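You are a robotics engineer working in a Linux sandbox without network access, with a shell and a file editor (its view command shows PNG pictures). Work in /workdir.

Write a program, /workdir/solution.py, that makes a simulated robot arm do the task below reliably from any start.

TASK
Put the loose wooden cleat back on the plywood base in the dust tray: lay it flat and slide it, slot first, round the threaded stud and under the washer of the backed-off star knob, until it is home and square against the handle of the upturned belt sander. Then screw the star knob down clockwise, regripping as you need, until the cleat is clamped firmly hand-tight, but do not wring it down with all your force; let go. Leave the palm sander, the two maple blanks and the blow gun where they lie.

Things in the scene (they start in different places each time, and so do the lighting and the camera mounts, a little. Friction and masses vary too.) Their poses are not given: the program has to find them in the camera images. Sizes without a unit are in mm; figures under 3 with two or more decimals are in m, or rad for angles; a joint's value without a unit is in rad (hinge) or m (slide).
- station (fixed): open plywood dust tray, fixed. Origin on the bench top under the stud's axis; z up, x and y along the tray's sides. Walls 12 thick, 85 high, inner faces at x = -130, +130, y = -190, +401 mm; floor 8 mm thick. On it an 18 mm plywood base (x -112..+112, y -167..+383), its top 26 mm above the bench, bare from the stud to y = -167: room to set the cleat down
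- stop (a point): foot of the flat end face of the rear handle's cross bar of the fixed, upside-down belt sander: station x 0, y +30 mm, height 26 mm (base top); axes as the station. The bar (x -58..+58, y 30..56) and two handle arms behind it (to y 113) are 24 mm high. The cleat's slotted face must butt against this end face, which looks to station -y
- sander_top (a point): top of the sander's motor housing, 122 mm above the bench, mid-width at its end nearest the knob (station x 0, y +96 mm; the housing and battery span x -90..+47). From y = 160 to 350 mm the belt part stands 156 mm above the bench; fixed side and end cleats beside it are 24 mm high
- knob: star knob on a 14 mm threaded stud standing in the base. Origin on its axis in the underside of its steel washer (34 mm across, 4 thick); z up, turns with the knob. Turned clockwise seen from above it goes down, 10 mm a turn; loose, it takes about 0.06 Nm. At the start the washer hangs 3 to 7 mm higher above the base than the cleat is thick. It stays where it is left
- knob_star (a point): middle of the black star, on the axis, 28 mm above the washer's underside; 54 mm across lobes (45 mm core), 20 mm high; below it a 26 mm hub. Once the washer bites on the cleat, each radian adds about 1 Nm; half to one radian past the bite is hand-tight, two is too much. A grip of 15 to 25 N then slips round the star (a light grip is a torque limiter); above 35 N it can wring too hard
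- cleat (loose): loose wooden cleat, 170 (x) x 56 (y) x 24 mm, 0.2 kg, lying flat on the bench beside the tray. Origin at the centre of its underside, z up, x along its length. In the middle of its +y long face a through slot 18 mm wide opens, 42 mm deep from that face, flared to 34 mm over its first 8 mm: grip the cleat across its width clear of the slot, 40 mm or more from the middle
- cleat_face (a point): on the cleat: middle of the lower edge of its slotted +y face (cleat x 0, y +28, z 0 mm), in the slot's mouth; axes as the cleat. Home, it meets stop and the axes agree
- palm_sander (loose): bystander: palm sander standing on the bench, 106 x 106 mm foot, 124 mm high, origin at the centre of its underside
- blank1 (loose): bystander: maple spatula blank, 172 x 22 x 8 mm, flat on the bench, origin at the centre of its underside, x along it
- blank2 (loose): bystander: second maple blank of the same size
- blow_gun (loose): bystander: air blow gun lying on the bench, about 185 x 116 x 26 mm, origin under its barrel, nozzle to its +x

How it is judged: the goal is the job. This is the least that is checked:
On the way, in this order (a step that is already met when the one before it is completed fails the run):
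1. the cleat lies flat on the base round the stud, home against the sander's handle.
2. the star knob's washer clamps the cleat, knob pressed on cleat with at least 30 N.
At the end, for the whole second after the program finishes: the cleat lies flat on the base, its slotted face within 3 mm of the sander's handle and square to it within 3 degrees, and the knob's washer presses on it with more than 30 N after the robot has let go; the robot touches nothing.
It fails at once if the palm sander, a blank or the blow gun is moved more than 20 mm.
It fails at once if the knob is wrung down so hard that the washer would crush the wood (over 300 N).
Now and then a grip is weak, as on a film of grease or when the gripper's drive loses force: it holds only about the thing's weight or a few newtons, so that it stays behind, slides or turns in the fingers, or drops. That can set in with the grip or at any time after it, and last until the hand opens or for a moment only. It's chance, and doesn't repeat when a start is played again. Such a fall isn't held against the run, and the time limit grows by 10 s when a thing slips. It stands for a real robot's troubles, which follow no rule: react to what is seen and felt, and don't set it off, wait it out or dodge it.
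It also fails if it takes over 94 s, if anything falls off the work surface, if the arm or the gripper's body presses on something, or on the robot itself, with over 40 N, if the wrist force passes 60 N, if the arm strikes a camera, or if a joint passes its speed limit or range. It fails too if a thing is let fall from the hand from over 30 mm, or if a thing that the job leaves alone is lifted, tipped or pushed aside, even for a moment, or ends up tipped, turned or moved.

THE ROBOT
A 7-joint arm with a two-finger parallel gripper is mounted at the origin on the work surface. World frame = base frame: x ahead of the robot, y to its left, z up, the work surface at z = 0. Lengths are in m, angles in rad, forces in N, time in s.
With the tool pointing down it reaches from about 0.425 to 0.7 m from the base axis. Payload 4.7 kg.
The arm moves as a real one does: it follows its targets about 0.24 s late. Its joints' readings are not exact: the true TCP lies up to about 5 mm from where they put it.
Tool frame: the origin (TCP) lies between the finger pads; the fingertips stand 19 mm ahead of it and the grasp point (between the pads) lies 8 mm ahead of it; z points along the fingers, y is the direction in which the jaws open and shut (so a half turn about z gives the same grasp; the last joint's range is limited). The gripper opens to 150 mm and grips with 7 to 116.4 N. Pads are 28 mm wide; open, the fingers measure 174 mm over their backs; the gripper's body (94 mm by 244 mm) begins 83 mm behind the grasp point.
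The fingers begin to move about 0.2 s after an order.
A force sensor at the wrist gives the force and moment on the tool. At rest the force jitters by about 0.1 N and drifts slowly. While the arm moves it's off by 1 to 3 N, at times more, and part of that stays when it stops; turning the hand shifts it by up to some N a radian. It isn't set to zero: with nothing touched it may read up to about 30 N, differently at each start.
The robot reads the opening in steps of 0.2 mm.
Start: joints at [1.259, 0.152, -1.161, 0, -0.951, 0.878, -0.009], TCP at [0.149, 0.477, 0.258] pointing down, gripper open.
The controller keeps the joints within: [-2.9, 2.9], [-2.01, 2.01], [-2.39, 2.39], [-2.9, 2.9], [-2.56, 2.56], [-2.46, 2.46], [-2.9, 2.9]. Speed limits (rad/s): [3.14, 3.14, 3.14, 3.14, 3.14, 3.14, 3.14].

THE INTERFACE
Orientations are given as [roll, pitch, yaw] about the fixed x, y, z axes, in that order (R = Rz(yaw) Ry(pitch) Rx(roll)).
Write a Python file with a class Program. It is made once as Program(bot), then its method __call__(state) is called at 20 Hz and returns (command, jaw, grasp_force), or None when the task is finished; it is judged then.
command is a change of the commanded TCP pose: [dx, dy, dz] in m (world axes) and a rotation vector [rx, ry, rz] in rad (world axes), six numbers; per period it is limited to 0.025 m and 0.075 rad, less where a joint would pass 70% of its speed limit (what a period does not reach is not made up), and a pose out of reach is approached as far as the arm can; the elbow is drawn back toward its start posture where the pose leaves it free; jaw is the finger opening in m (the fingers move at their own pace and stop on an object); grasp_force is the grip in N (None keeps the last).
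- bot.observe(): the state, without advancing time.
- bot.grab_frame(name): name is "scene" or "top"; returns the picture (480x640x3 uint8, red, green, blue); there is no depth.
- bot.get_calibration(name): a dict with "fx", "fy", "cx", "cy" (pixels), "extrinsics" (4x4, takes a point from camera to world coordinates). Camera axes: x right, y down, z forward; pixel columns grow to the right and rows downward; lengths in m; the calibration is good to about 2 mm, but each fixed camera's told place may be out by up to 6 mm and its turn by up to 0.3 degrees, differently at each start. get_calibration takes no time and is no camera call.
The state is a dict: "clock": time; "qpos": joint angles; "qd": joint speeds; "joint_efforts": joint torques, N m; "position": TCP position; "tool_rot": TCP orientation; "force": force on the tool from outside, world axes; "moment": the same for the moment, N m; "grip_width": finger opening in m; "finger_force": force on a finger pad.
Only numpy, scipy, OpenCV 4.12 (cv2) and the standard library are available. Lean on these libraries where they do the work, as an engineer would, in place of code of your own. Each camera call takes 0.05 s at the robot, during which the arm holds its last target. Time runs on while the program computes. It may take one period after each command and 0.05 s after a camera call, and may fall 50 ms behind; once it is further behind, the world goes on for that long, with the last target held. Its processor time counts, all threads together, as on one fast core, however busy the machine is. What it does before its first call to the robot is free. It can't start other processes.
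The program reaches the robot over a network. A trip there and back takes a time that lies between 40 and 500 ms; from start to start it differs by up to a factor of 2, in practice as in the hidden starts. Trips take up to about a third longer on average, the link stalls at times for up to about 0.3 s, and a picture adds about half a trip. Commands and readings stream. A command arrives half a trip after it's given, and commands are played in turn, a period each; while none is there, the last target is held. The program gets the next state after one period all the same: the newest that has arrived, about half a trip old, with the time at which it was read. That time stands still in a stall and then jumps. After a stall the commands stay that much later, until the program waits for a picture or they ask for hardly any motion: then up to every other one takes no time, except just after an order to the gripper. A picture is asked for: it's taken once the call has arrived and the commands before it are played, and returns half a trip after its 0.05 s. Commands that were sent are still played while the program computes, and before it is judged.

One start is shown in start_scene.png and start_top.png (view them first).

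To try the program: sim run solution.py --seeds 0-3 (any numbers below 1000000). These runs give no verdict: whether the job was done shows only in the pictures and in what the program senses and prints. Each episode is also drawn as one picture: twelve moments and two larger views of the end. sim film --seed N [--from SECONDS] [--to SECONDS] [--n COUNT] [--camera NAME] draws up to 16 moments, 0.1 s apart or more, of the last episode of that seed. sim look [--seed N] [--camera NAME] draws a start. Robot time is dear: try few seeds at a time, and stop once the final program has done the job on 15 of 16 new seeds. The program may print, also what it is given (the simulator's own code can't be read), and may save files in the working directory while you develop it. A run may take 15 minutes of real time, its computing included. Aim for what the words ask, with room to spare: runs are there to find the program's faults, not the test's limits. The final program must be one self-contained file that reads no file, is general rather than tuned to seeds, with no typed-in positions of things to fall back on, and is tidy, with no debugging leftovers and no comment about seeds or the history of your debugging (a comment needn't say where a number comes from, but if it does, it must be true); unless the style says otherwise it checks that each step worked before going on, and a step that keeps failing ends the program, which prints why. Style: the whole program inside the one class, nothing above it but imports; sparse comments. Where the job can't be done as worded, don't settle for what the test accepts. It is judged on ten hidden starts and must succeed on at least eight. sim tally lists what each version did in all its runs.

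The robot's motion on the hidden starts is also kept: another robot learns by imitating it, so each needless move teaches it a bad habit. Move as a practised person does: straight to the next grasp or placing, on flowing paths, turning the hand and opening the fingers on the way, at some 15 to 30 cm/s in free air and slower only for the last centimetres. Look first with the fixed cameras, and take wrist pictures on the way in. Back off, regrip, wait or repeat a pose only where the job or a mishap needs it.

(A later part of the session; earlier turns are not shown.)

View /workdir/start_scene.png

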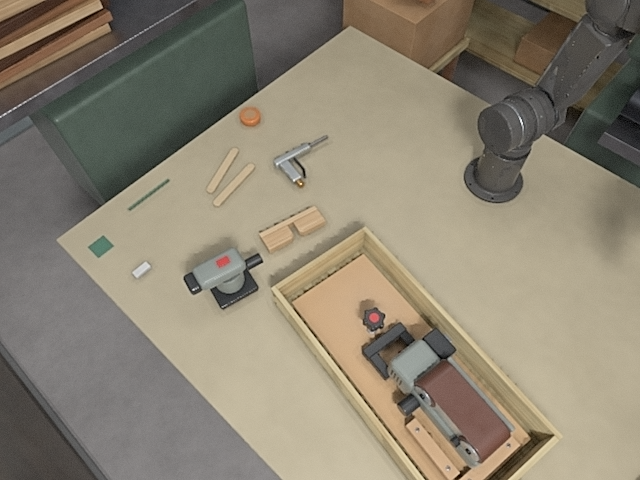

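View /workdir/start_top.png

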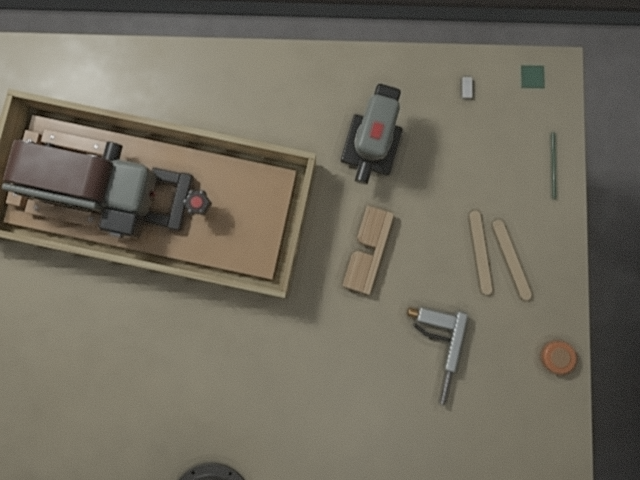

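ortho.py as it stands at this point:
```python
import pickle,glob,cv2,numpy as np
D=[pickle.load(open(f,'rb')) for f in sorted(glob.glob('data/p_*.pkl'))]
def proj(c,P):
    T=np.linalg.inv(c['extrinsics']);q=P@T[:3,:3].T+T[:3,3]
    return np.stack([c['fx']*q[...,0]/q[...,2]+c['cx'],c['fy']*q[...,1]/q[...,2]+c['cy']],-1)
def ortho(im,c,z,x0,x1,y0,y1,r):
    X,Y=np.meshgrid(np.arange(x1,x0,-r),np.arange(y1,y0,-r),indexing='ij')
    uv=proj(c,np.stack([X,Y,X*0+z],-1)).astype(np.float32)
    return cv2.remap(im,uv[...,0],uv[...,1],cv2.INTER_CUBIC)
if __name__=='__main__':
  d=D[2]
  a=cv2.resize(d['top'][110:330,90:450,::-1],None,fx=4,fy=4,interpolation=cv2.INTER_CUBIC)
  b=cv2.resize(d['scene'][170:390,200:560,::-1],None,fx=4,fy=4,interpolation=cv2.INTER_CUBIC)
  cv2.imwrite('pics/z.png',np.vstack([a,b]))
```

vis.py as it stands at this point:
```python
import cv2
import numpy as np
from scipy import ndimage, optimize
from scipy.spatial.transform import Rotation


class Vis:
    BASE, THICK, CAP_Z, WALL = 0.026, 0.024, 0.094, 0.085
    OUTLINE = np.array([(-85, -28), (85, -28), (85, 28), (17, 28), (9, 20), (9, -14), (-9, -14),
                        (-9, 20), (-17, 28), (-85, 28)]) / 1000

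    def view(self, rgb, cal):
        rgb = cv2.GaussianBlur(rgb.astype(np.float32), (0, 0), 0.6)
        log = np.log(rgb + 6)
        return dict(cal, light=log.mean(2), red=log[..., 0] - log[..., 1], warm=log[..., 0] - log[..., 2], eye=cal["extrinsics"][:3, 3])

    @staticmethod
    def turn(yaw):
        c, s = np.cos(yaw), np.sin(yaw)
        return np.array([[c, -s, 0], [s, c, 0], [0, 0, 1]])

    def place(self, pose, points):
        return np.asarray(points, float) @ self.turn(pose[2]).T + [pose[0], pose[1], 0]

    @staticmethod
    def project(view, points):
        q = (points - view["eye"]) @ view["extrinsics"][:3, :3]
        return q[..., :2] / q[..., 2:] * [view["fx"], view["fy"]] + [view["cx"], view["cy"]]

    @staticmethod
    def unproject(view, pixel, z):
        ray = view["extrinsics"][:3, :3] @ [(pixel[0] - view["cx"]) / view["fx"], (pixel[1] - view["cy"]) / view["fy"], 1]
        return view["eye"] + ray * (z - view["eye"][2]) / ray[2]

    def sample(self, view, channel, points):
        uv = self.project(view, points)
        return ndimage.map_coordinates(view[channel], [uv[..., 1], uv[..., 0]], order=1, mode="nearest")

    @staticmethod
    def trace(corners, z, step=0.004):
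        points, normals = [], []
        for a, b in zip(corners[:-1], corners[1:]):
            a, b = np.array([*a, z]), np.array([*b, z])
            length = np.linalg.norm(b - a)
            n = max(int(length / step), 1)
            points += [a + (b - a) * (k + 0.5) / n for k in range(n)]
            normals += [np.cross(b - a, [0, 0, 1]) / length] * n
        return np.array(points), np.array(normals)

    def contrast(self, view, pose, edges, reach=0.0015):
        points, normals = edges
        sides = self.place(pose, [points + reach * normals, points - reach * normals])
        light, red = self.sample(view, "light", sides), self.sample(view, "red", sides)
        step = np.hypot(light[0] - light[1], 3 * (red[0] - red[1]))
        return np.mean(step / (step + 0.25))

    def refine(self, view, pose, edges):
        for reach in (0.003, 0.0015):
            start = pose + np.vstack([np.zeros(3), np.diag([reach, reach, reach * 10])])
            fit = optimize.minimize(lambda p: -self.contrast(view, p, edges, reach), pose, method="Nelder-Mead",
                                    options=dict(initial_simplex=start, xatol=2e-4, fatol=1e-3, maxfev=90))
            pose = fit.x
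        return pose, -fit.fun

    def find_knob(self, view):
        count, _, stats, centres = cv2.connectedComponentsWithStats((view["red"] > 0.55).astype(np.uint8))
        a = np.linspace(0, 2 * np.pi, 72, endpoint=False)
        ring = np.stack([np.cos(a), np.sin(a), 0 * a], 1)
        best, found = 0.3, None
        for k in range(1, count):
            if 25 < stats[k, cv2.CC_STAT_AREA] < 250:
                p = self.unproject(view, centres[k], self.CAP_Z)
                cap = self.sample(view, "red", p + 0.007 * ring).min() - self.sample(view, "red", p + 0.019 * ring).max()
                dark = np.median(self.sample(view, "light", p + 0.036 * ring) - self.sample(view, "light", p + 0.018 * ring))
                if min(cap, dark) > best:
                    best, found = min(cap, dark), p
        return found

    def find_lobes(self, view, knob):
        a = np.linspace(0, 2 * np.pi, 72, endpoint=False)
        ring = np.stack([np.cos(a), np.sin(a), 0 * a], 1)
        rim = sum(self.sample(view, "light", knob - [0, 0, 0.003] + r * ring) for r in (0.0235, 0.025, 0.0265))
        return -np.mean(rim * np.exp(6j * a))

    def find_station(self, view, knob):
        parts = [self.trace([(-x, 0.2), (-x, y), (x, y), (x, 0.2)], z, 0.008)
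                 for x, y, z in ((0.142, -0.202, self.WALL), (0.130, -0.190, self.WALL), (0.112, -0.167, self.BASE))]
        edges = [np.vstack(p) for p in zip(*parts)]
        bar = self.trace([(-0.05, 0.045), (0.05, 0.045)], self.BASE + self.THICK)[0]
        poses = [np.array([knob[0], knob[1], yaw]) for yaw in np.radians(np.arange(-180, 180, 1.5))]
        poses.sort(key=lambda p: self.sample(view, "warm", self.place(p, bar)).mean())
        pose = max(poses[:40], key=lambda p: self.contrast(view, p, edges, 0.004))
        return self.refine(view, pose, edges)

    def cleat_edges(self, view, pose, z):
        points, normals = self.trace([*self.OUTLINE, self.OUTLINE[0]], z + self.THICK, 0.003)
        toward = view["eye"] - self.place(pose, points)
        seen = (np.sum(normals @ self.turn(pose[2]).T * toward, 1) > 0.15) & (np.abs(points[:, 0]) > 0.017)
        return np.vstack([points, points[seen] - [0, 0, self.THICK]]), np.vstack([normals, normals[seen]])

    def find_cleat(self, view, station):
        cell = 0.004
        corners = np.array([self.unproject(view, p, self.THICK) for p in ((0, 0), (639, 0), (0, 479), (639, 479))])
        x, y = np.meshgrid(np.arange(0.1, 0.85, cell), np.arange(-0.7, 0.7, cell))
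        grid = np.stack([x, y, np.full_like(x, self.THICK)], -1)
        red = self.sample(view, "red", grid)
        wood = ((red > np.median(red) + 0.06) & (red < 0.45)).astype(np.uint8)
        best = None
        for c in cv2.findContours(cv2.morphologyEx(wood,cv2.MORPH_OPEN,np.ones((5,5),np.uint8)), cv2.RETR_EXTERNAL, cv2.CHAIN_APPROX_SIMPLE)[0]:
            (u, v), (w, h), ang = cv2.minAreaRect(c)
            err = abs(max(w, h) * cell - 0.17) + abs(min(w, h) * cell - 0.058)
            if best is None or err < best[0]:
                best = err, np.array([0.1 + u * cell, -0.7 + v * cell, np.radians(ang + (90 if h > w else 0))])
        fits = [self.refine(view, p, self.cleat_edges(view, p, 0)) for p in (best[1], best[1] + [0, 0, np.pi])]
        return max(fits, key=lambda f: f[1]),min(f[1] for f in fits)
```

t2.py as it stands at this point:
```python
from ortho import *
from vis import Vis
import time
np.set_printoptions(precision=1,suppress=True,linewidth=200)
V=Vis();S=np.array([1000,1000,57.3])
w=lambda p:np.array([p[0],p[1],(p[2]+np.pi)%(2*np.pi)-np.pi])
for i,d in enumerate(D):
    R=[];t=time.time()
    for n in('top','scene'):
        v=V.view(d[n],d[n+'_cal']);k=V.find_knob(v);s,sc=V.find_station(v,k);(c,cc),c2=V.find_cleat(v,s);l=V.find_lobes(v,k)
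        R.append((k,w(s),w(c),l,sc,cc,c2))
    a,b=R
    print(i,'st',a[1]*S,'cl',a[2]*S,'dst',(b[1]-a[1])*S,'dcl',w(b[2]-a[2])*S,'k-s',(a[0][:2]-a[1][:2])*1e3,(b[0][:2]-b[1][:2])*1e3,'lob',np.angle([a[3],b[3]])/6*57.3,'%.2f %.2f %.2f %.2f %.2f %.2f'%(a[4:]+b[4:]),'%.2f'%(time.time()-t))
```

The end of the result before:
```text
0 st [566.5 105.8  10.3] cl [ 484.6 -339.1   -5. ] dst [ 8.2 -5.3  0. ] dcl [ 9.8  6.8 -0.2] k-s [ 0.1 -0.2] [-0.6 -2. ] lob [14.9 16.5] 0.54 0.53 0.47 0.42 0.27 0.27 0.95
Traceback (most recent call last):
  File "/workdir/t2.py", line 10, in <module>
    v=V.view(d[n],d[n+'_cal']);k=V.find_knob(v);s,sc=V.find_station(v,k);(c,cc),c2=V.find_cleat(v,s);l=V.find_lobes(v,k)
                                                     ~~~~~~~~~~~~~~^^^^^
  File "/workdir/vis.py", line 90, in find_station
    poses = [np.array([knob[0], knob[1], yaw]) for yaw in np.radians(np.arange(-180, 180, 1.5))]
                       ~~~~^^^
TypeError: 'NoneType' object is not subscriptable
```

```bash
cd /workdir; cat > t3.py <<'E'
from ortho import *
from vis import Vis
np.set_printoptions(precision=2,suppress=True,linewidth=200)
V=Vis()
a = np.linspace(0, 2 * np.pi, 72, endpoint=False)
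ring = np.stack([np.cos(a), np.sin(a), 0 * a], 1)
for i,d in enumerate(D[:8]):
  for n in('top','scene'):
    v=V.view(d[n],d[n+'_cal'])
    count, _, stats, centres = cv2.connectedComponentsWithStats((v["red"] > 0.5).astype(np.uint8))
    for k in range(1,count):
      if 25<stats[k,4]<400:
        p=V.unproject(v,centres[k],.094)
        if 0.3<p[0]: print(i,n,stats[k,4],p,np.array([V.sample(v,'red',p+r*ring).mean() for r in(0,.007,.012,.019,.036)]),np.array([np.median(V.sample(v,'light',p+r*ring)) for r in(0,.007,.012,.019,.036)]))
E
python3 t3.py
```

```text
0 top 103 [ 0.72 -0.28  0.09] [ 0.71  0.64  0.41  0.04 -0.04] [4.59 4.59 4.61 4.73 4.71]
0 top 71 [0.57 0.11 0.09] [0.71 0.58 0.4  0.05 0.1 ] [4.58 4.59 4.17 4.06 4.63]
0 scene 83 [ 0.71 -0.3   0.09] [ 0.87  0.76  0.51  0.1  -0.01] [4.8  4.8  4.84 5.02 5.05]
0 scene 53 [0.57 0.1  0.09] [0.76 0.58 0.39 0.1  0.16] [4.87 4.93 4.53 4.45 5.03]
1 top 99 [ 0.75 -0.3   0.09] [ 0.71  0.65  0.41  0.04 -0.03] [4.36 4.35 4.39 4.59 4.65]
1 top 46 [0.56 0.05 0.09] [0.62 0.51 0.33 0.03 0.11] [4.55 4.55 4.18 4.1  4.19]
1 scene 62 [ 0.72 -0.3   0.09] [ 0.76  0.66  0.43  0.09 -0.  ] [4.71 4.71 4.8  4.97 5.02]
1 scene 53 [0.55 0.06 0.09] [0.78 0.6  0.43 0.13 0.19] [4.8  4.86 4.48 4.38 4.88]
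2 top 114 [ 0.73 -0.31  0.09] [ 0.75  0.66  0.43  0.04 -0.04] [4.43 4.44 4.46 4.63 4.68]
2 top 53 [0.54 0.04 0.09] [0.67 0.53 0.34 0.03 0.1 ] [4.56 4.6  4.26 4.14 4.28]
2 scene 67 [ 0.71 -0.32  0.09] [ 0.82  0.71  0.47  0.1  -0.01] [4.8  4.8  4.89 5.05 5.1 ]
2 scene 42 [0.54 0.05 0.09] [0.74 0.57 0.38 0.1  0.17] [4.94 4.98 4.65 4.58 4.85]
3 top 117 [ 0.75 -0.28  0.09] [ 0.78  0.71  0.44  0.05 -0.02] [4.46 4.45 4.48 4.68 4.73]
3 top 76 [0.59 0.05 0.09] [0.72 0.58 0.38 0.04 0.1 ] [4.59 4.63 4.25 4.12 4.25]
3 scene 44 [ 0.73 -0.3   0.09] [ 0.64  0.56  0.37  0.07 -0.01] [4.83 4.82 4.87 4.98 5.03]
3 scene 39 [0.57 0.05 0.09] [0.71 0.55 0.38 0.12 0.16] [4.86 4.92 4.62 4.53 5.03]
4 top 121 [ 0.74 -0.32  0.09] [ 0.78  0.7   0.47  0.06 -0.03] [4.47 4.48 4.48 4.61 4.65]
4 top 71 [0.58 0.09 0.09] [0.71 0.57 0.38 0.04 0.11] [4.61 4.65 4.28 4.15 4.18]
4 scene 69 [ 0.72 -0.33  0.09] [0.79 0.7  0.47 0.11 0.  ] [4.77 4.78 4.82 4.94 5.02]
4 scene 74 [0.58 0.1  0.09] [0.81 0.63 0.45 0.13 0.19] [4.86 4.92 4.53 4.47 4.99]
5 top 113 [ 0.73 -0.28  0.09] [ 0.78  0.69  0.44  0.05 -0.03] [4.41 4.42 4.45 4.58 4.61]
5 top 59 [0.6  0.06 0.09] [0.7  0.55 0.35 0.03 0.11] [4.54 4.57 4.23 4.14 4.12]
5 scene 64 [ 0.72 -0.29  0.09] [0.77 0.66 0.44 0.11 0.01] [4.72 4.74 4.81 4.92 4.96]
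5 scene 38 [0.6  0.07 0.09] [0.68 0.53 0.37 0.13 0.18] [4.9  4.94 4.62 4.52 4.87]
6 top 112 [ 0.75 -0.29  0.09] [ 0.74  0.68  0.43  0.04 -0.04] [4.49 4.48 4.52 4.66 4.69]
6 top 41 [0.59 0.09 0.09] [0.61 0.49 0.29 0.02 0.09] [4.62 4.65 4.31 4.28 4.41]
6 scene 78 [ 0.74 -0.31  0.09] [ 0.87  0.77  0.52  0.1  -0.01] [4.68 4.67 4.72 4.91 4.94]
6 scene 66 [0.59 0.08 0.09] [0.83 0.63 0.44 0.11 0.19] [4.75 4.81 4.45 4.32 4.98]
7 top 92 [ 0.73 -0.33  0.09] [ 0.66  0.59  0.39  0.05 -0.03] [4.4  4.42 4.43 4.56 4.54]
7 top 63 [0.57 0.05 0.09] [0.71 0.55 0.38 0.07 0.11] [4.42 4.48 4.09 4.01 4.4 ]
7 scene 71 [ 0.72 -0.34  0.09] [ 0.78  0.7   0.48  0.11 -0.  ] [4.67 4.65 4.66 4.84 4.9 ]
7 scene 37 [0.58 0.06 0.09] [0.7  0.53 0.37 0.13 0.18] [4.77 4.82 4.52 4.44 4.97]
```

```bash
cd /workdir; python3 - <<'E'
s=open('vis.py').read()
s=s.replace('> 0.55)','> 0.45)').replace('best, found = 0.3, None','best, found = 0.15, None')
s=s.replace('dark = np.median(self.sample(view, "light", p + 0.036 * ring) - self.sample(view, "light", p + 0.018 * ring))','dark = np.median(self.sample(view, "light", p + 0.006 * ring) - self.sample(view, "light", p + 0.018 * ring))')
s=s.replace("np.full_like(x, self.THICK)]","np.full_like(x, self.THICK/2)]").replace("np.median(red) + 0.06","np.median(red) + 0.08")
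open('vis.py','w').write(s)
s=open('t2.py').read()
s=s.replace("    a,b=R","""        big=cv2.resize(d[n][:,:,::-1],None,fx=3,fy=3,interpolation=cv2.INTER_CUBIC)
        u=V.project(v,V.place(c,V.cleat_edges(v,c,0)[0]))*3+1
        for p in u: big[int(round(p[1])),int(round(p[0]))]=(255,0,0)
        m=u.mean(0).astype(int);T.append(big[m[1]-160:m[1]+160,m[0]-120:m[0]+120])
    a,b=R""").replace("for i,d in","T=[]\nfor i,d in")+"cv2.imwrite('pics/z.png',np.vstack([np.hstack(T[k*8:k*8+8]) for k in range(4)]))\n"
open('t2.py','w').write(s)
E
python3 t2.py
```

View /workdir/pics/z.png

```text
0 st [566.5 105.8  10.3] cl [ 294.7 -669.   -89.2] dst [ 8.2 -5.4  0. ] dcl [165.7 331.5 -90.2] k-s [-0.3 -0.4] [-1. -2.] lob [15.5 16.7] 0.54 0.15 0.14 0.42 0.18 0.17 1.83
1 st [557.9  52.2  -9.4] cl [ 528.7  300.5 -110.3] dst [-7.   6.5  0.1] dcl [ -18.  -603.    85.6] k-s [0.1 0.5] [-1.  -1.3] lob [  2.9 -25.4] 0.42 0.23 0.23 0.45 0.33 0.30 0.67
2 st [537.7  43.2   1.9] cl [446.8 280.2 -88.5] dst [2.1 3.3 0.1] dcl [  27.5 -626.5   69.9] k-s [0.2 0.1] [-1.   0.6] lob [ 12.  -17.1] 0.45 0.32 0.31 0.40 0.33 0.30 0.65
3 st [586.9  50.3 -11.3] cl [ 530.6 -288.    12.8] dst [-13.1  -2.3   0.1] dcl [-12.1  -2.7   0.7] k-s [ 0.3 -0.5] [0.  0.7] lob [-19.   -4.5] 0.54 0.49 0.43 0.50 0.35 0.33 0.56
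4 st [577.8  91.4  -6.1] cl [ 448.6 -309.5   18.8] dst [-2.   4.  -0.3] dcl [33.8 17.4 -0.5] k-s [-0.4 -1.1] [ 0.  -0.2] lob [ 1.4 24.2] 0.50 0.26 0.25 0.54 0.33 0.30 0.51
Traceback (most recent call last):
  File "/workdir/t2.py", line 15, in <module>
    for p in u: big[int(round(p[1])),int(round(p[0]))]=(255,0,0)
                ~~~^^^^^^^^^^^^^^^^^^^^^^^^^^^^^^^^^^^
IndexError: index 1940 is out of bounds for axis 1 with size 1920
```

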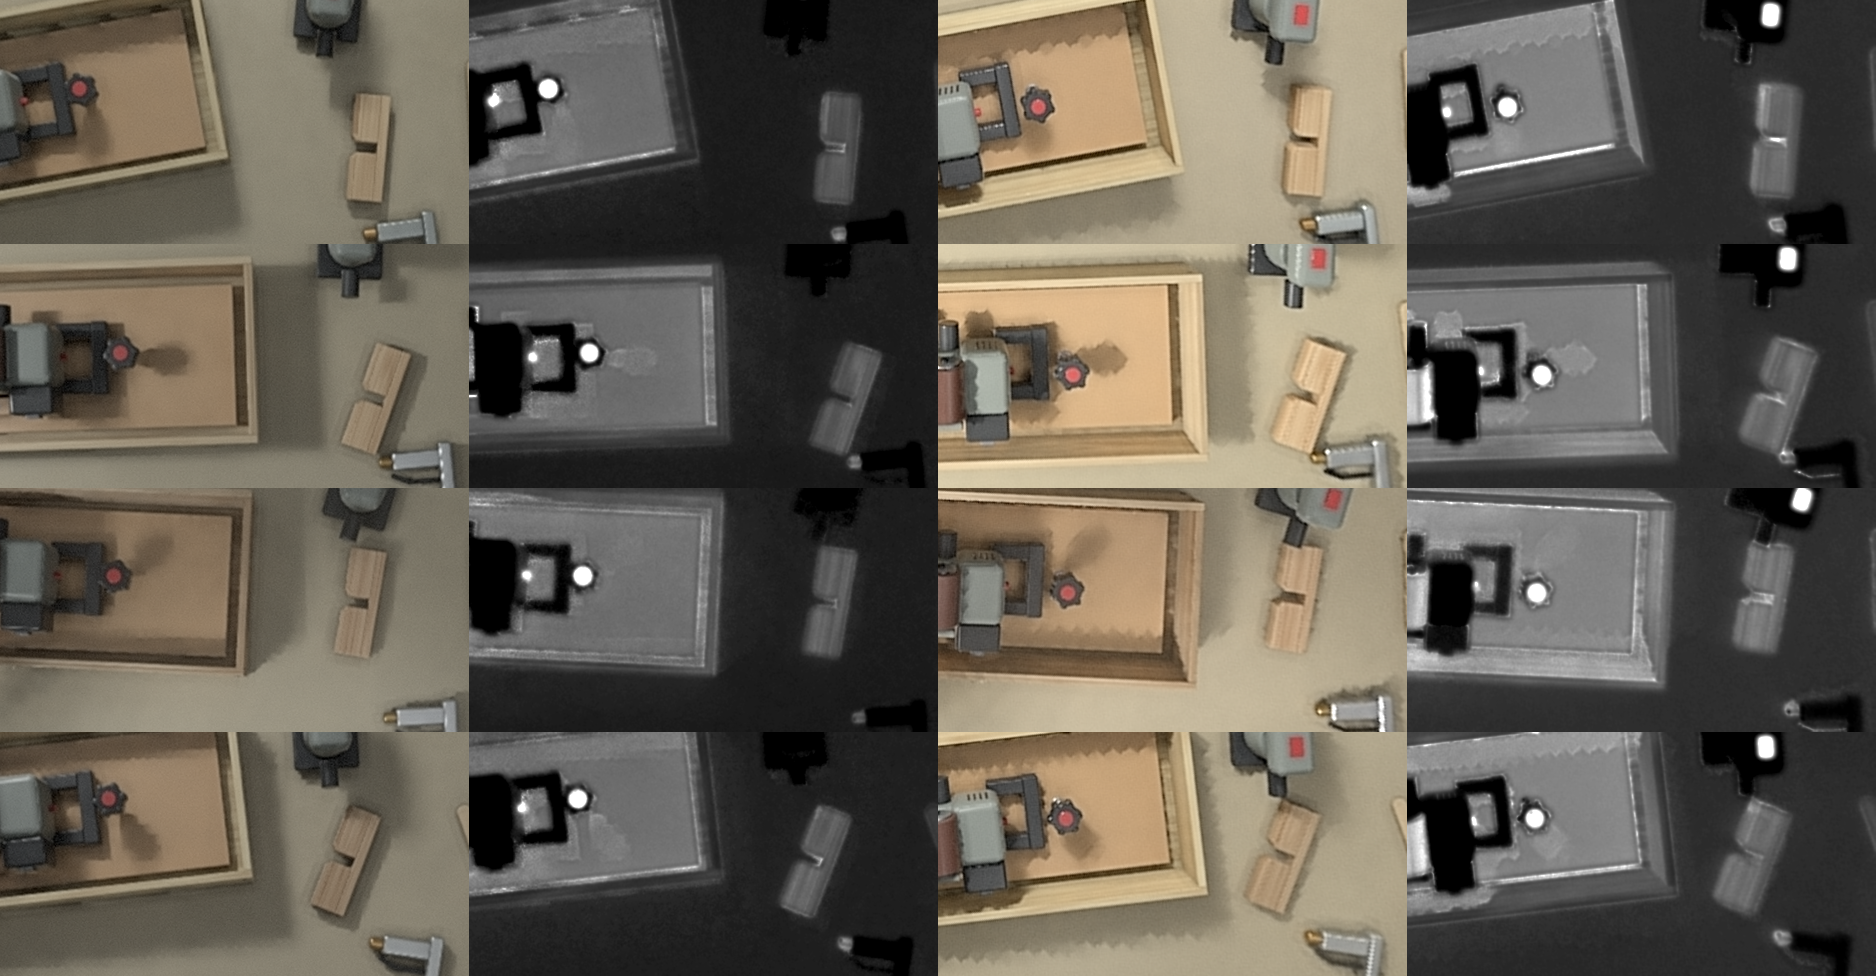

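```bash
cd /workdir; sed -i 's/np.median(red) + 0.08/np.median(red) + 0.05/' vis.py; python3 t2.py; cat > t4.py <<'E'
from ortho import *
from vis import Vis
V=Vis();T=[]
for i,d in enumerate(D):
  for n in('top','scene'):
    v=V.view(d[n],d[n+'_cal']);k=V.find_knob(v)
    T.append(ortho(d[n],d[n+'_cal'],.094,k[0]-.04,k[0]+.0399,k[1]-.04,k[1]+.0399,.0004)[:,:,::-1])
cv2.imwrite('pics/z2.png',np.vstack([np.hstack(T[k*8:k*8+8]) for k in range(5)]))
E
python3 t4.py
```

View /workdir/pics/z.png

View /workdir/pics/z2.png

```text
0 st [566.5 105.8  10.3] cl [ 484.6 -339.1   -5. ] dst [ 8.2 -5.4  0. ] dcl [ 8.5 -4.1 -0.2] k-s [-0.3 -0.4] [-1. -2.] lob [15.5 16.7] 0.54 0.53 0.47 0.42 0.35 0.33 0.93
1 st [557.9  52.2  -9.4] cl [ 516.9 -311.2  -25.7] dst [-7.   6.5  0.1] dcl [-6.2  8.6  1. ] k-s [0.1 0.5] [-1.  -1.3] lob [  2.9 -25.4] 0.42 0.50 0.45 0.45 0.33 0.30 0.57
2 st [537.7  43.2   1.9] cl [ 473.2 -351.   -19.4] dst [2.1 3.3 0.1] dcl [1.  4.7 0.8] k-s [0.2 0.1] [-1.   0.6] lob [ 12.  -17.1] 0.45 0.49 0.43 0.40 0.33 0.30 0.42
Traceback (most recent call last):
  File "/workdir/t2.py", line 15, in <module>
    for p in u: big[int(round(p[1])),int(round(p[0]))]=(255,0,0)
                ~~~^^^^^^^^^^^^^^^^^^^^^^^^^^^^^^^^^^^
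IndexError: index 1977 is out of bounds for axis 1 with size 1920
Traceback (most recent call last):
  File "/workdir/t4.py", line 7, in <module>
    T.append(ortho(d[n],d[n+'_cal'],.094,k[0]-.04,k[0]+.0399,k[1]-.04,k[1]+.0399,.0004)[:,:,::-1])
                                         ~^^^
TypeError: 'NoneType' object is not subscriptable
```

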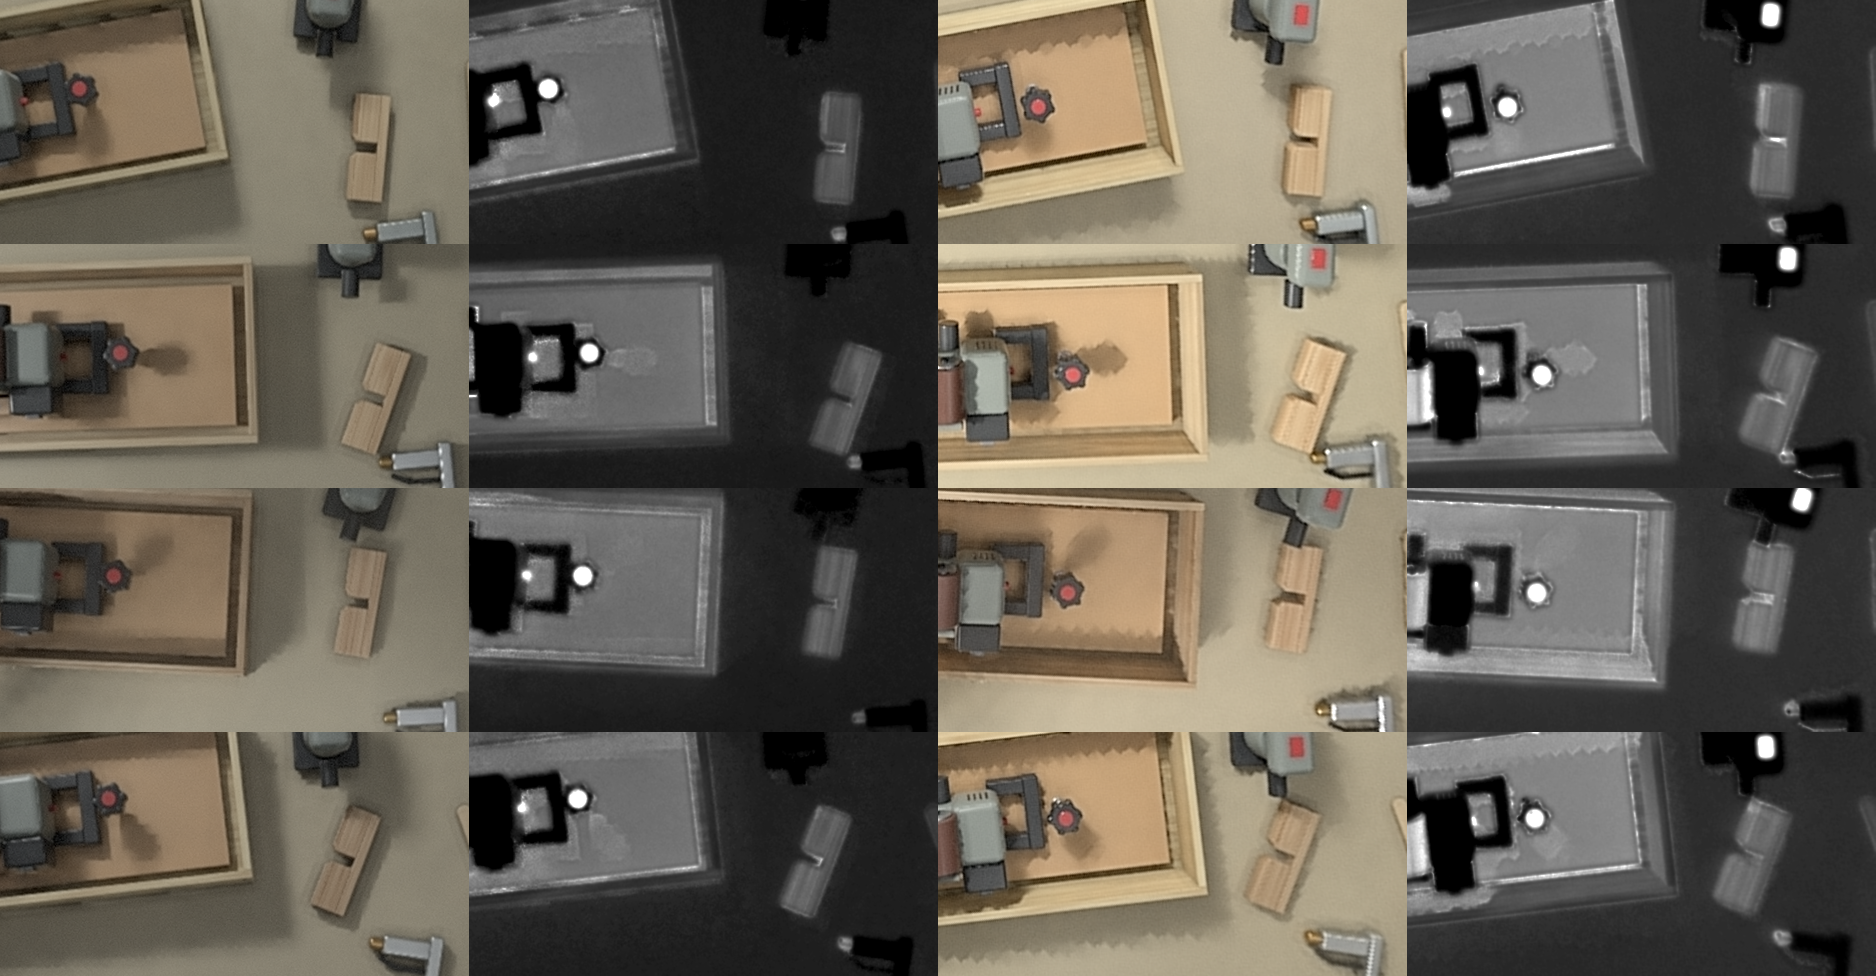

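```text
The path /workdir/pics/z2.png does not exist. Please provide a valid path.
```

```bash
cd /workdir; python3 - <<'E'
s=open('vis.py').read()
a=s.index('    def find_knob');b=s.index('    def find_lobes')
s=s[:a]+'''    def find_knob(self, view):
        red = view["red"]
        spot = cv2.GaussianBlur(red, (0, 0), 2.5) - cv2.GaussianBlur(red, (0, 0), 7)
        best, found = 0.1, None
        for v, u in np.argwhere((spot == cv2.dilate(spot, np.ones((15, 15)))) & (spot > 0.12)):
            near = np.stack(np.meshgrid(np.arange(u - 9, u + 10), np.arange(v - 9, v + 10))).clip(0, [[[639]], [[479]]])
            weight = np.clip(red[near[1], near[0]] / red[v, u] - 0.5, 0, 0.2)
            p = self.unproject(view, (near * weight).sum((1, 2)) / weight.sum(), self.CAP_Z)
            score = min(np.percentile(self.sample(view, c, p + 0.006 * self.RING)
                                      - self.sample(view, c, p + 0.018 * self.RING), 25) for c in ("red", "light"))
            if score > best:
                best, found = score, p
        self.kb = best
        return found

'''+s[b:]
s=s.replace("    def view(","    RING = np.array([(np.cos(a), np.sin(a), 0) for a in np.radians(np.arange(0, 360, 5))])\n\n    def view(")
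a=s.index('    def find_cleat')
s=s[:a]+'''    def find_cleat(self, view, station):
        cell, half = 0.004, 28
        x, y = np.meshgrid(np.arange(0.1, 0.85, cell), np.arange(-0.7, 0.7, cell))
        grid = np.stack([x, y, np.full_like(x, self.THICK / 2)], -1)
        red = self.sample(view, "red", grid)
        wood = np.clip(red - np.median(red), 0, 0.12)
        found = []
        for yaw in np.radians(np.arange(0, 180, 6)):
            u, v = (np.abs(np.stack(np.meshgrid(*[np.arange(-half, half + 1) * cell] * 2), -1) @ self.turn(yaw)[:2, :2])).transpose(2, 0, 1)
            inner = (u < 0.085) & (v < 0.028)
            rim = (u < 0.100) & (v < 0.045) & ~inner
            match = cv2.filter2D(wood, -1, inner / inner.sum() - rim / rim.sum())
            k = np.unravel_index(match.argmax(), match.shape)
            found.append((match[k], x[k], y[k], yaw))
        pose = np.array(max(found)[1:])
        fits = [self.refine(view, p, self.cleat_edges(view, p, 0)) for p in (pose, pose + [0, 0, np.pi])]
        return max(fits, key=lambda f: f[1]),min(f[1] for f in fits)
'''
open('vis.py','w').write(s)
E
sed -i "s/'%.2f'%(time.time()-t)/'%.2f %.2f'%(time.time()-t,V.kb)/" t2.py; rm pics/z.png; python3 t2.py && python3 t4.py
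```

```text
0 st [566.5 105.7  10.3] cl [ 293.7 -691.3   84.5] dst [ 8.2 -5.3  0. ] dcl [  95.5 1018.1   15.8] k-s [-0.2 -0.3] [-1.1 -2.2] lob [15.4 16.7] 0.54 0.19 0.19 0.42 0.40 0.37 1.80 0.41
1 st [557.9  52.2  -9.4] cl [ 305.1 -686.2  -95.8] dst [-7.1  6.5  0.1] dcl [ 157.6 1083.5   -2.2] k-s [0.2 0.1] [-1.  -1.2] lob [  4.3 -25.3] 0.42 0.17 0.17 0.45 0.28 0.27 1.41 0.44
2 st [537.8  43.2   1.9] cl [ 302.6 -690.3   85.2] dst [2.1 3.3 0.1] dcl [ 78.7 960.2   6.5] k-s [ 0.2 -0.2] [-1.3  0.6] lob [ 12.4 -16.9] 0.45 0.18 0.18 0.40 0.21 0.19 1.79 0.36
3 st [586.9  50.3 -11.3] cl [ 530.6 -288.    12.8] dst [-13.1  -2.3   0. ] dcl [-34.5 596.8  66.1] k-s [ 0.2 -0.3] [-0.1  0.8] lob [-21.   -4.2] 0.54 0.49 0.43 0.50 0.39 0.38 2.19 0.37
4 st [577.8  91.3  -6.1] cl [ 486.4 -296.1   18.4] dst [-2.   4.1 -0.3] dcl [-23.7 654.   65.4] k-s [-0.1 -1. ] [ 0.3 -0.2] lob [ 2.  23.9] 0.50 0.47 0.41 0.54 0.36 0.35 1.84 0.42
5 st [602.7  65.1 -10. ] cl [ 505.7 -353.3  -18.9] dst [-1.6  0.8  0.4] dcl [  4.7 680.5  92.8] k-s [-0.5 -1.5] [0.2 0.6] lob [-11.4   8.1] 0.42 0.45 0.40 0.49 0.26 0.25 1.50 0.39
6 st [594.7  86.7  -5.2] cl [ 295.5 -681.5  -95.5] dst [-0.1 -2.7  0.4] dcl [  7.5 -43.7   5.5] k-s [-0.1 -0.6] [-0.2  0.2] lob [ 7.4 11. ] 0.57 0.17 0.17 0.49 0.24 0.23 1.96 0.46
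7 st [570.3  52.4  -2.7] cl [ 537.2 -325.7   -9.6] dst [6.9 2.7 0. ] dcl [-79.7 636.4  97.1] k-s [ 0.4 -0.1] [-0.2  0.2] lob [-19.1 -15.5] 0.50 0.45 0.40 0.50 0.42 0.36 1.54 0.35
8 st [607.3  52.4   6.2] cl [ 525.6 -286.9   23.8] dst [-9.9  3.   0.2] dcl [-10.8  -4.7   0.3] k-s [ 0.4 -0.4] [-0.1 -0.8] lob [ 6.6 21.1] 0.57 0.53 0.47 0.45 0.27 0.27 1.33 0.37
9 st [533.2  64.8 -10.6] cl [ 469.8 -288.7  -21.2] dst [ 3.7 -3.1 -0. ] dcl [-165.6 -434.3  -64.3] k-s [-0.2 -1.1] [0.4 0.6] lob [22.8 -0.2] 0.45 0.51 0.45 0.43 0.23 0.23 2.55 0.41
10 st [607.5  43.9  -8.3] cl [ 502.8 -382.9   19.5] dst [2.1 5.8 0.1] dcl [  17.7  691.4 -117.4] k-s [ 0.3 -0.4] [-0.3 -0.3] lob [-0.7 13.4] 0.48 0.42 0.38 0.52 0.40 0.40 1.51 0.31
11 st [558.   96.5   6.4] cl [ 530.6 -354.6   -7.5] dst [5.8 0.3 0. ] dcl [-145.7  687.5  103.9] k-s [0.5 0.5] [-1.7 -0.1] lob [-17.3  14. ] 0.50 0.47 0.42 0.45 0.24 0.22 1.61 0.36
12 st [601.2  61.5   6.5] cl [ 300.5 -698.4  -91.6] dst [ 2.5 -2.3  0. ] dcl [135.8 982.5   8.5] k-s [-0.9 -0.8] [ 0.4 -0.6] lob [-16.4 -16.1] 0.54 0.19 0.18 0.44 0.40 0.39 1.95 0.37
13 st [604.   93.1  -5.5] cl [ 305.1 -682.8   79.6] dst [-5.9 -2.9 -0. ] dcl [ 177.1 1032.8 -175.2] k-s [-0.5 -0.6] [0.4 0.8] lob [25.3  9.7] 0.53 0.16 0.15 0.47 0.23 0.21 2.23 0.46
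14 st [584.8  90.5 -10.4] cl [ 301.9 -680.    81.9] dst [ 0.6 -0.1 -0.2] dcl [   5.1  -31.9 -164.5] k-s [-0.4 -0.2] [-0.3 -1.5] lob [16.4  7.4] 0.52 0.16 0.15 0.50 0.22 0.21 1.51 0.38
15 st [593.5  60.2   8.5] cl [ 511.1 -328.7   12.5] dst [2.4 1.4 0. ] dcl [-205.9 -381.1 -104.1] k-s [-0.2  0. ] [ 0.5 -0.9] lob [29.  26.2] 0.55 0.47 0.41 0.39 0.21 0.15 1.46 0.33
16 st [572.7  55.3  -3.5] cl [ 508.6 -402.3   20.5] dst [ 7.1 13.2 -0. ] dcl [ 6.4 16.7 -0.7] k-s [-0.3 -0.3] [-1.8 -2.7] lob [16.3 12.8] 0.56 0.44 0.39 0.44 0.32 0.31 1.50 0.43
17 st [591.1  47.2  -3. ] cl [ 293.3 -696.8   86.5] dst [11.5 -5.   0.1] dcl [181.  993.7   0.8] k-s [ 0.4 -0.5] [0.3 0.5] lob [-23.4 -24.7] 0.51 0.19 0.19 0.54 0.36 0.34 1.46 0.45
18 st [563.3  82.6  -9.7] cl [ 301.4 -697.5   85.8] dst [ 2.8  2.6 -0.1] dcl [  14.4  -12.2 -163.5] k-s [-0.6 -1.3] [-0.6 -1. ] lob [-4.7  4.5] 0.57 0.20 0.20 0.46 0.23 0.22 1.34 0.24
19 st [566.5 100.7  -9.9] cl [ 493.1 -306.8    2.2] dst [-7.3 -3.1 -0.2] dcl [ -34.9  653.1 -102.3] k-s [ 0.  -0.9] [-0.4  0. ] lob [ 8. 28.] 0.40 0.44 0.40 0.49 0.24 0.23 1.42 0.41
```

```bash
cd /workdir; python3 - <<'E'
s=open('vis.py').read()
s=s.replace('''        wood = np.clip(red - np.median(red), 0, 0.12)
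''','''        uv = self.project(view, grid)
        local = (grid - [*station[:2], 0]) @ self.turn(station[2])
        bench = np.all((uv > 0) & (uv < [639, 479]), -1) & ((np.abs(local[..., 0]) > 0.15) | (local[..., 1] < -0.2))
        red -= np.median(red[bench])
        wood = (np.clip(red, 0, 0.1) * (bench & (red < 0.3))).astype(np.float32)
''').replace("np.arange(0.1, 0.85, cell), np.arange(-0.7, 0.7, cell)","np.arange(0.2, 0.8, cell), np.arange(-0.65, 0.4, cell)")
open('vis.py','w').write(s)
E
export OMP_NUM_THREADS=1 OPENBLAS_NUM_THREADS=1; python3 t2.py && python3 t4.py
```

```text
0 st [566.5 105.7  10.3] cl [ 484.6 -339.1   -5. ] dst [ 8.2 -5.3  0. ] dcl [ 9.8  6.8 -0.1] k-s [-0.2 -0.3] [-1.1 -2.2] lob [15.4 16.7] 0.54 0.53 0.47 0.42 0.27 0.27 1.38 0.41
1 st [557.9  52.2  -9.4] cl [ 516.9 -311.1  -25.7] dst [-7.1  6.5  0.1] dcl [-6.2  8.6  1. ] k-s [0.2 0.1] [-1.  -1.2] lob [  4.3 -25.3] 0.42 0.50 0.45 0.45 0.33 0.30 1.06 0.44
2 st [537.8  43.2   1.9] cl [ 473.3 -351.   -19.4] dst [2.1 3.3 0.1] dcl [1.8 4.5 0.7] k-s [ 0.2 -0.2] [-1.3  0.6] lob [ 12.4 -16.9] 0.45 0.49 0.43 0.40 0.33 0.30 1.12 0.36
3 st [586.9  50.3 -11.3] cl [ 530.6 -288.    12.8] dst [-13.1  -2.3   0. ] dcl [-12.1  -2.7   0.7] k-s [ 0.2 -0.3] [-0.1  0.8] lob [-21.   -4.2] 0.54 0.49 0.43 0.50 0.35 0.33 0.97 0.37
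4 st [577.8  91.3  -6.1] cl [ 486.4 -296.1   18.4] dst [-2.   4.1 -0.3] dcl [-4.1  3.9 -0.1] k-s [-0.1 -1. ] [ 0.3 -0.2] lob [ 2.  23.9] 0.50 0.47 0.41 0.54 0.33 0.30 1.02 0.42
5 st [602.7  65.1 -10. ] cl [ 505.7 -353.3  -18.9] dst [-1.6  0.8  0.4] dcl [ 1.4 -1.8  1.6] k-s [-0.5 -1.5] [0.2 0.6] lob [-11.4   8.1] 0.42 0.45 0.40 0.49 0.31 0.24 1.03 0.39
6 st [594.7  86.7  -5.2] cl [ 467.9 -351.9  -26.2] dst [-0.1 -2.7  0.4] dcl [141.4 228.6  29.7] k-s [-0.1 -0.6] [-0.2  0.2] lob [ 7.4 11. ] 0.57 0.48 0.42 0.49 0.27 0.14 1.10 0.46
7 st [570.3  52.4  -2.7] cl [ 537.2 -325.7   -9.6] dst [6.9 2.7 0. ] dcl [ 6.8  3.4 -0.3] k-s [ 0.4 -0.1] [-0.2  0.2] lob [-19.1 -15.5] 0.50 0.45 0.40 0.50 0.33 0.30 1.21 0.35
8 st [607.3  52.4   6.2] cl [ 525.6 -286.9   23.8] dst [-9.9  3.   0.2] dcl [-5.4 -2.2  0.2] k-s [ 0.4 -0.4] [-0.1 -0.8] lob [ 6.6 21.1] 0.57 0.53 0.37 0.45 0.33 0.27 1.14 0.37
9 st [533.2  64.8 -10.6] cl [ 469.8 -288.7  -21.2] dst [ 3.7 -3.1 -0. ] dcl [ 3.2 -2.   0.7] k-s [-0.2 -1.1] [0.4 0.6] lob [22.8 -0.2] 0.45 0.51 0.45 0.43 0.34 0.26 1.13 0.41
10 st [607.5  43.9  -8.3] cl [ 502.8 -382.9   19.4] dst [2.1 5.8 0.1] dcl [ 3.7  5.5 -0.3] k-s [ 0.3 -0.4] [-0.3 -0.3] lob [-0.7 13.4] 0.48 0.42 0.38 0.52 0.30 0.27 1.01 0.31
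11 st [558.   96.5   6.4] cl [ 530.6 -354.7   -7.5] dst [5.8 0.3 0. ] dcl [5.5 0.8 0.1] k-s [0.5 0.5] [-1.7 -0.1] lob [-17.3  14. ] 0.50 0.47 0.42 0.45 0.30 0.28 1.07 0.36
12 st [601.2  61.5   6.5] cl [ 515.5 -302.4  -21.4] dst [ 2.5 -2.3  0. ] dcl [ 3.6 -2.5 -0.2] k-s [-0.9 -0.8] [ 0.4 -0.6] lob [-16.4 -16.1] 0.54 0.49 0.44 0.44 0.30 0.24 1.07 0.37
13 st [604.   93.1  -5.5] cl [ 475.4 -283.6  -28.7] dst [-5.9 -2.9 -0. ] dcl [-6.2 -0.9  0.1] k-s [-0.5 -0.6] [0.4 0.8] lob [25.3  9.7] 0.53 0.43 0.37 0.47 0.33 0.29 1.02 0.46
14 st [584.8  90.5 -10.4] cl [ 507.6 -378.9   -8.8] dst [ 0.6 -0.1 -0.2] dcl [-0.3  2.9 -0.4] k-s [-0.4 -0.2] [-0.3 -1.5] lob [16.4  7.4] 0.52 0.43 0.38 0.50 0.34 0.32 0.96 0.38
15 st [593.5  60.2   8.5] cl [ 511.1 -328.7   12.5] dst [2.4 1.4 0. ] dcl [ 3.8  3.2 -0.5] k-s [-0.2  0. ] [ 0.5 -0.9] lob [29.  26.2] 0.55 0.47 0.41 0.39 0.29 0.27 1.11 0.33
16 st [572.7  55.3  -3.5] cl [ 508.6 -402.3   20.5] dst [ 7.1 13.2 -0. ] dcl [ 6.4 16.7 -0.7] k-s [-0.3 -0.3] [-1.8 -2.7] lob [16.3 12.8] 0.56 0.44 0.39 0.44 0.32 0.31 1.11 0.43
17 st [591.1  47.2  -3. ] cl [ 474.4 -346.2    6.5] dst [11.5 -5.   0.1] dcl [12.7 -5.3  0.1] k-s [ 0.4 -0.5] [0.3 0.5] lob [-23.4 -24.7] 0.51 0.42 0.37 0.54 0.38 0.27 1.12 0.45
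18 st [563.3  82.6  -9.7] cl [ 539.  -328.     4.6] dst [ 2.8  2.6 -0.1] dcl [ 21.1 204.2 -19.2] k-s [-0.6 -1.3] [-0.6 -1. ] lob [-4.7  4.5] 0.57 0.41 0.37 0.46 0.25 0.25 1.14 0.24
19 st [566.5 100.7  -9.9] cl [ 493.2 -306.8    2.2] dst [-7.3 -3.1 -0.2] dcl [-8.  -3.4 -0.6] k-s [ 0.  -0.9] [-0.4  0. ] lob [ 8. 28.] 0.40 0.44 0.40 0.49 0.37 0.34 1.29 0.41
```

View /workdir/pics/z.png

View /workdir/pics/z2.png

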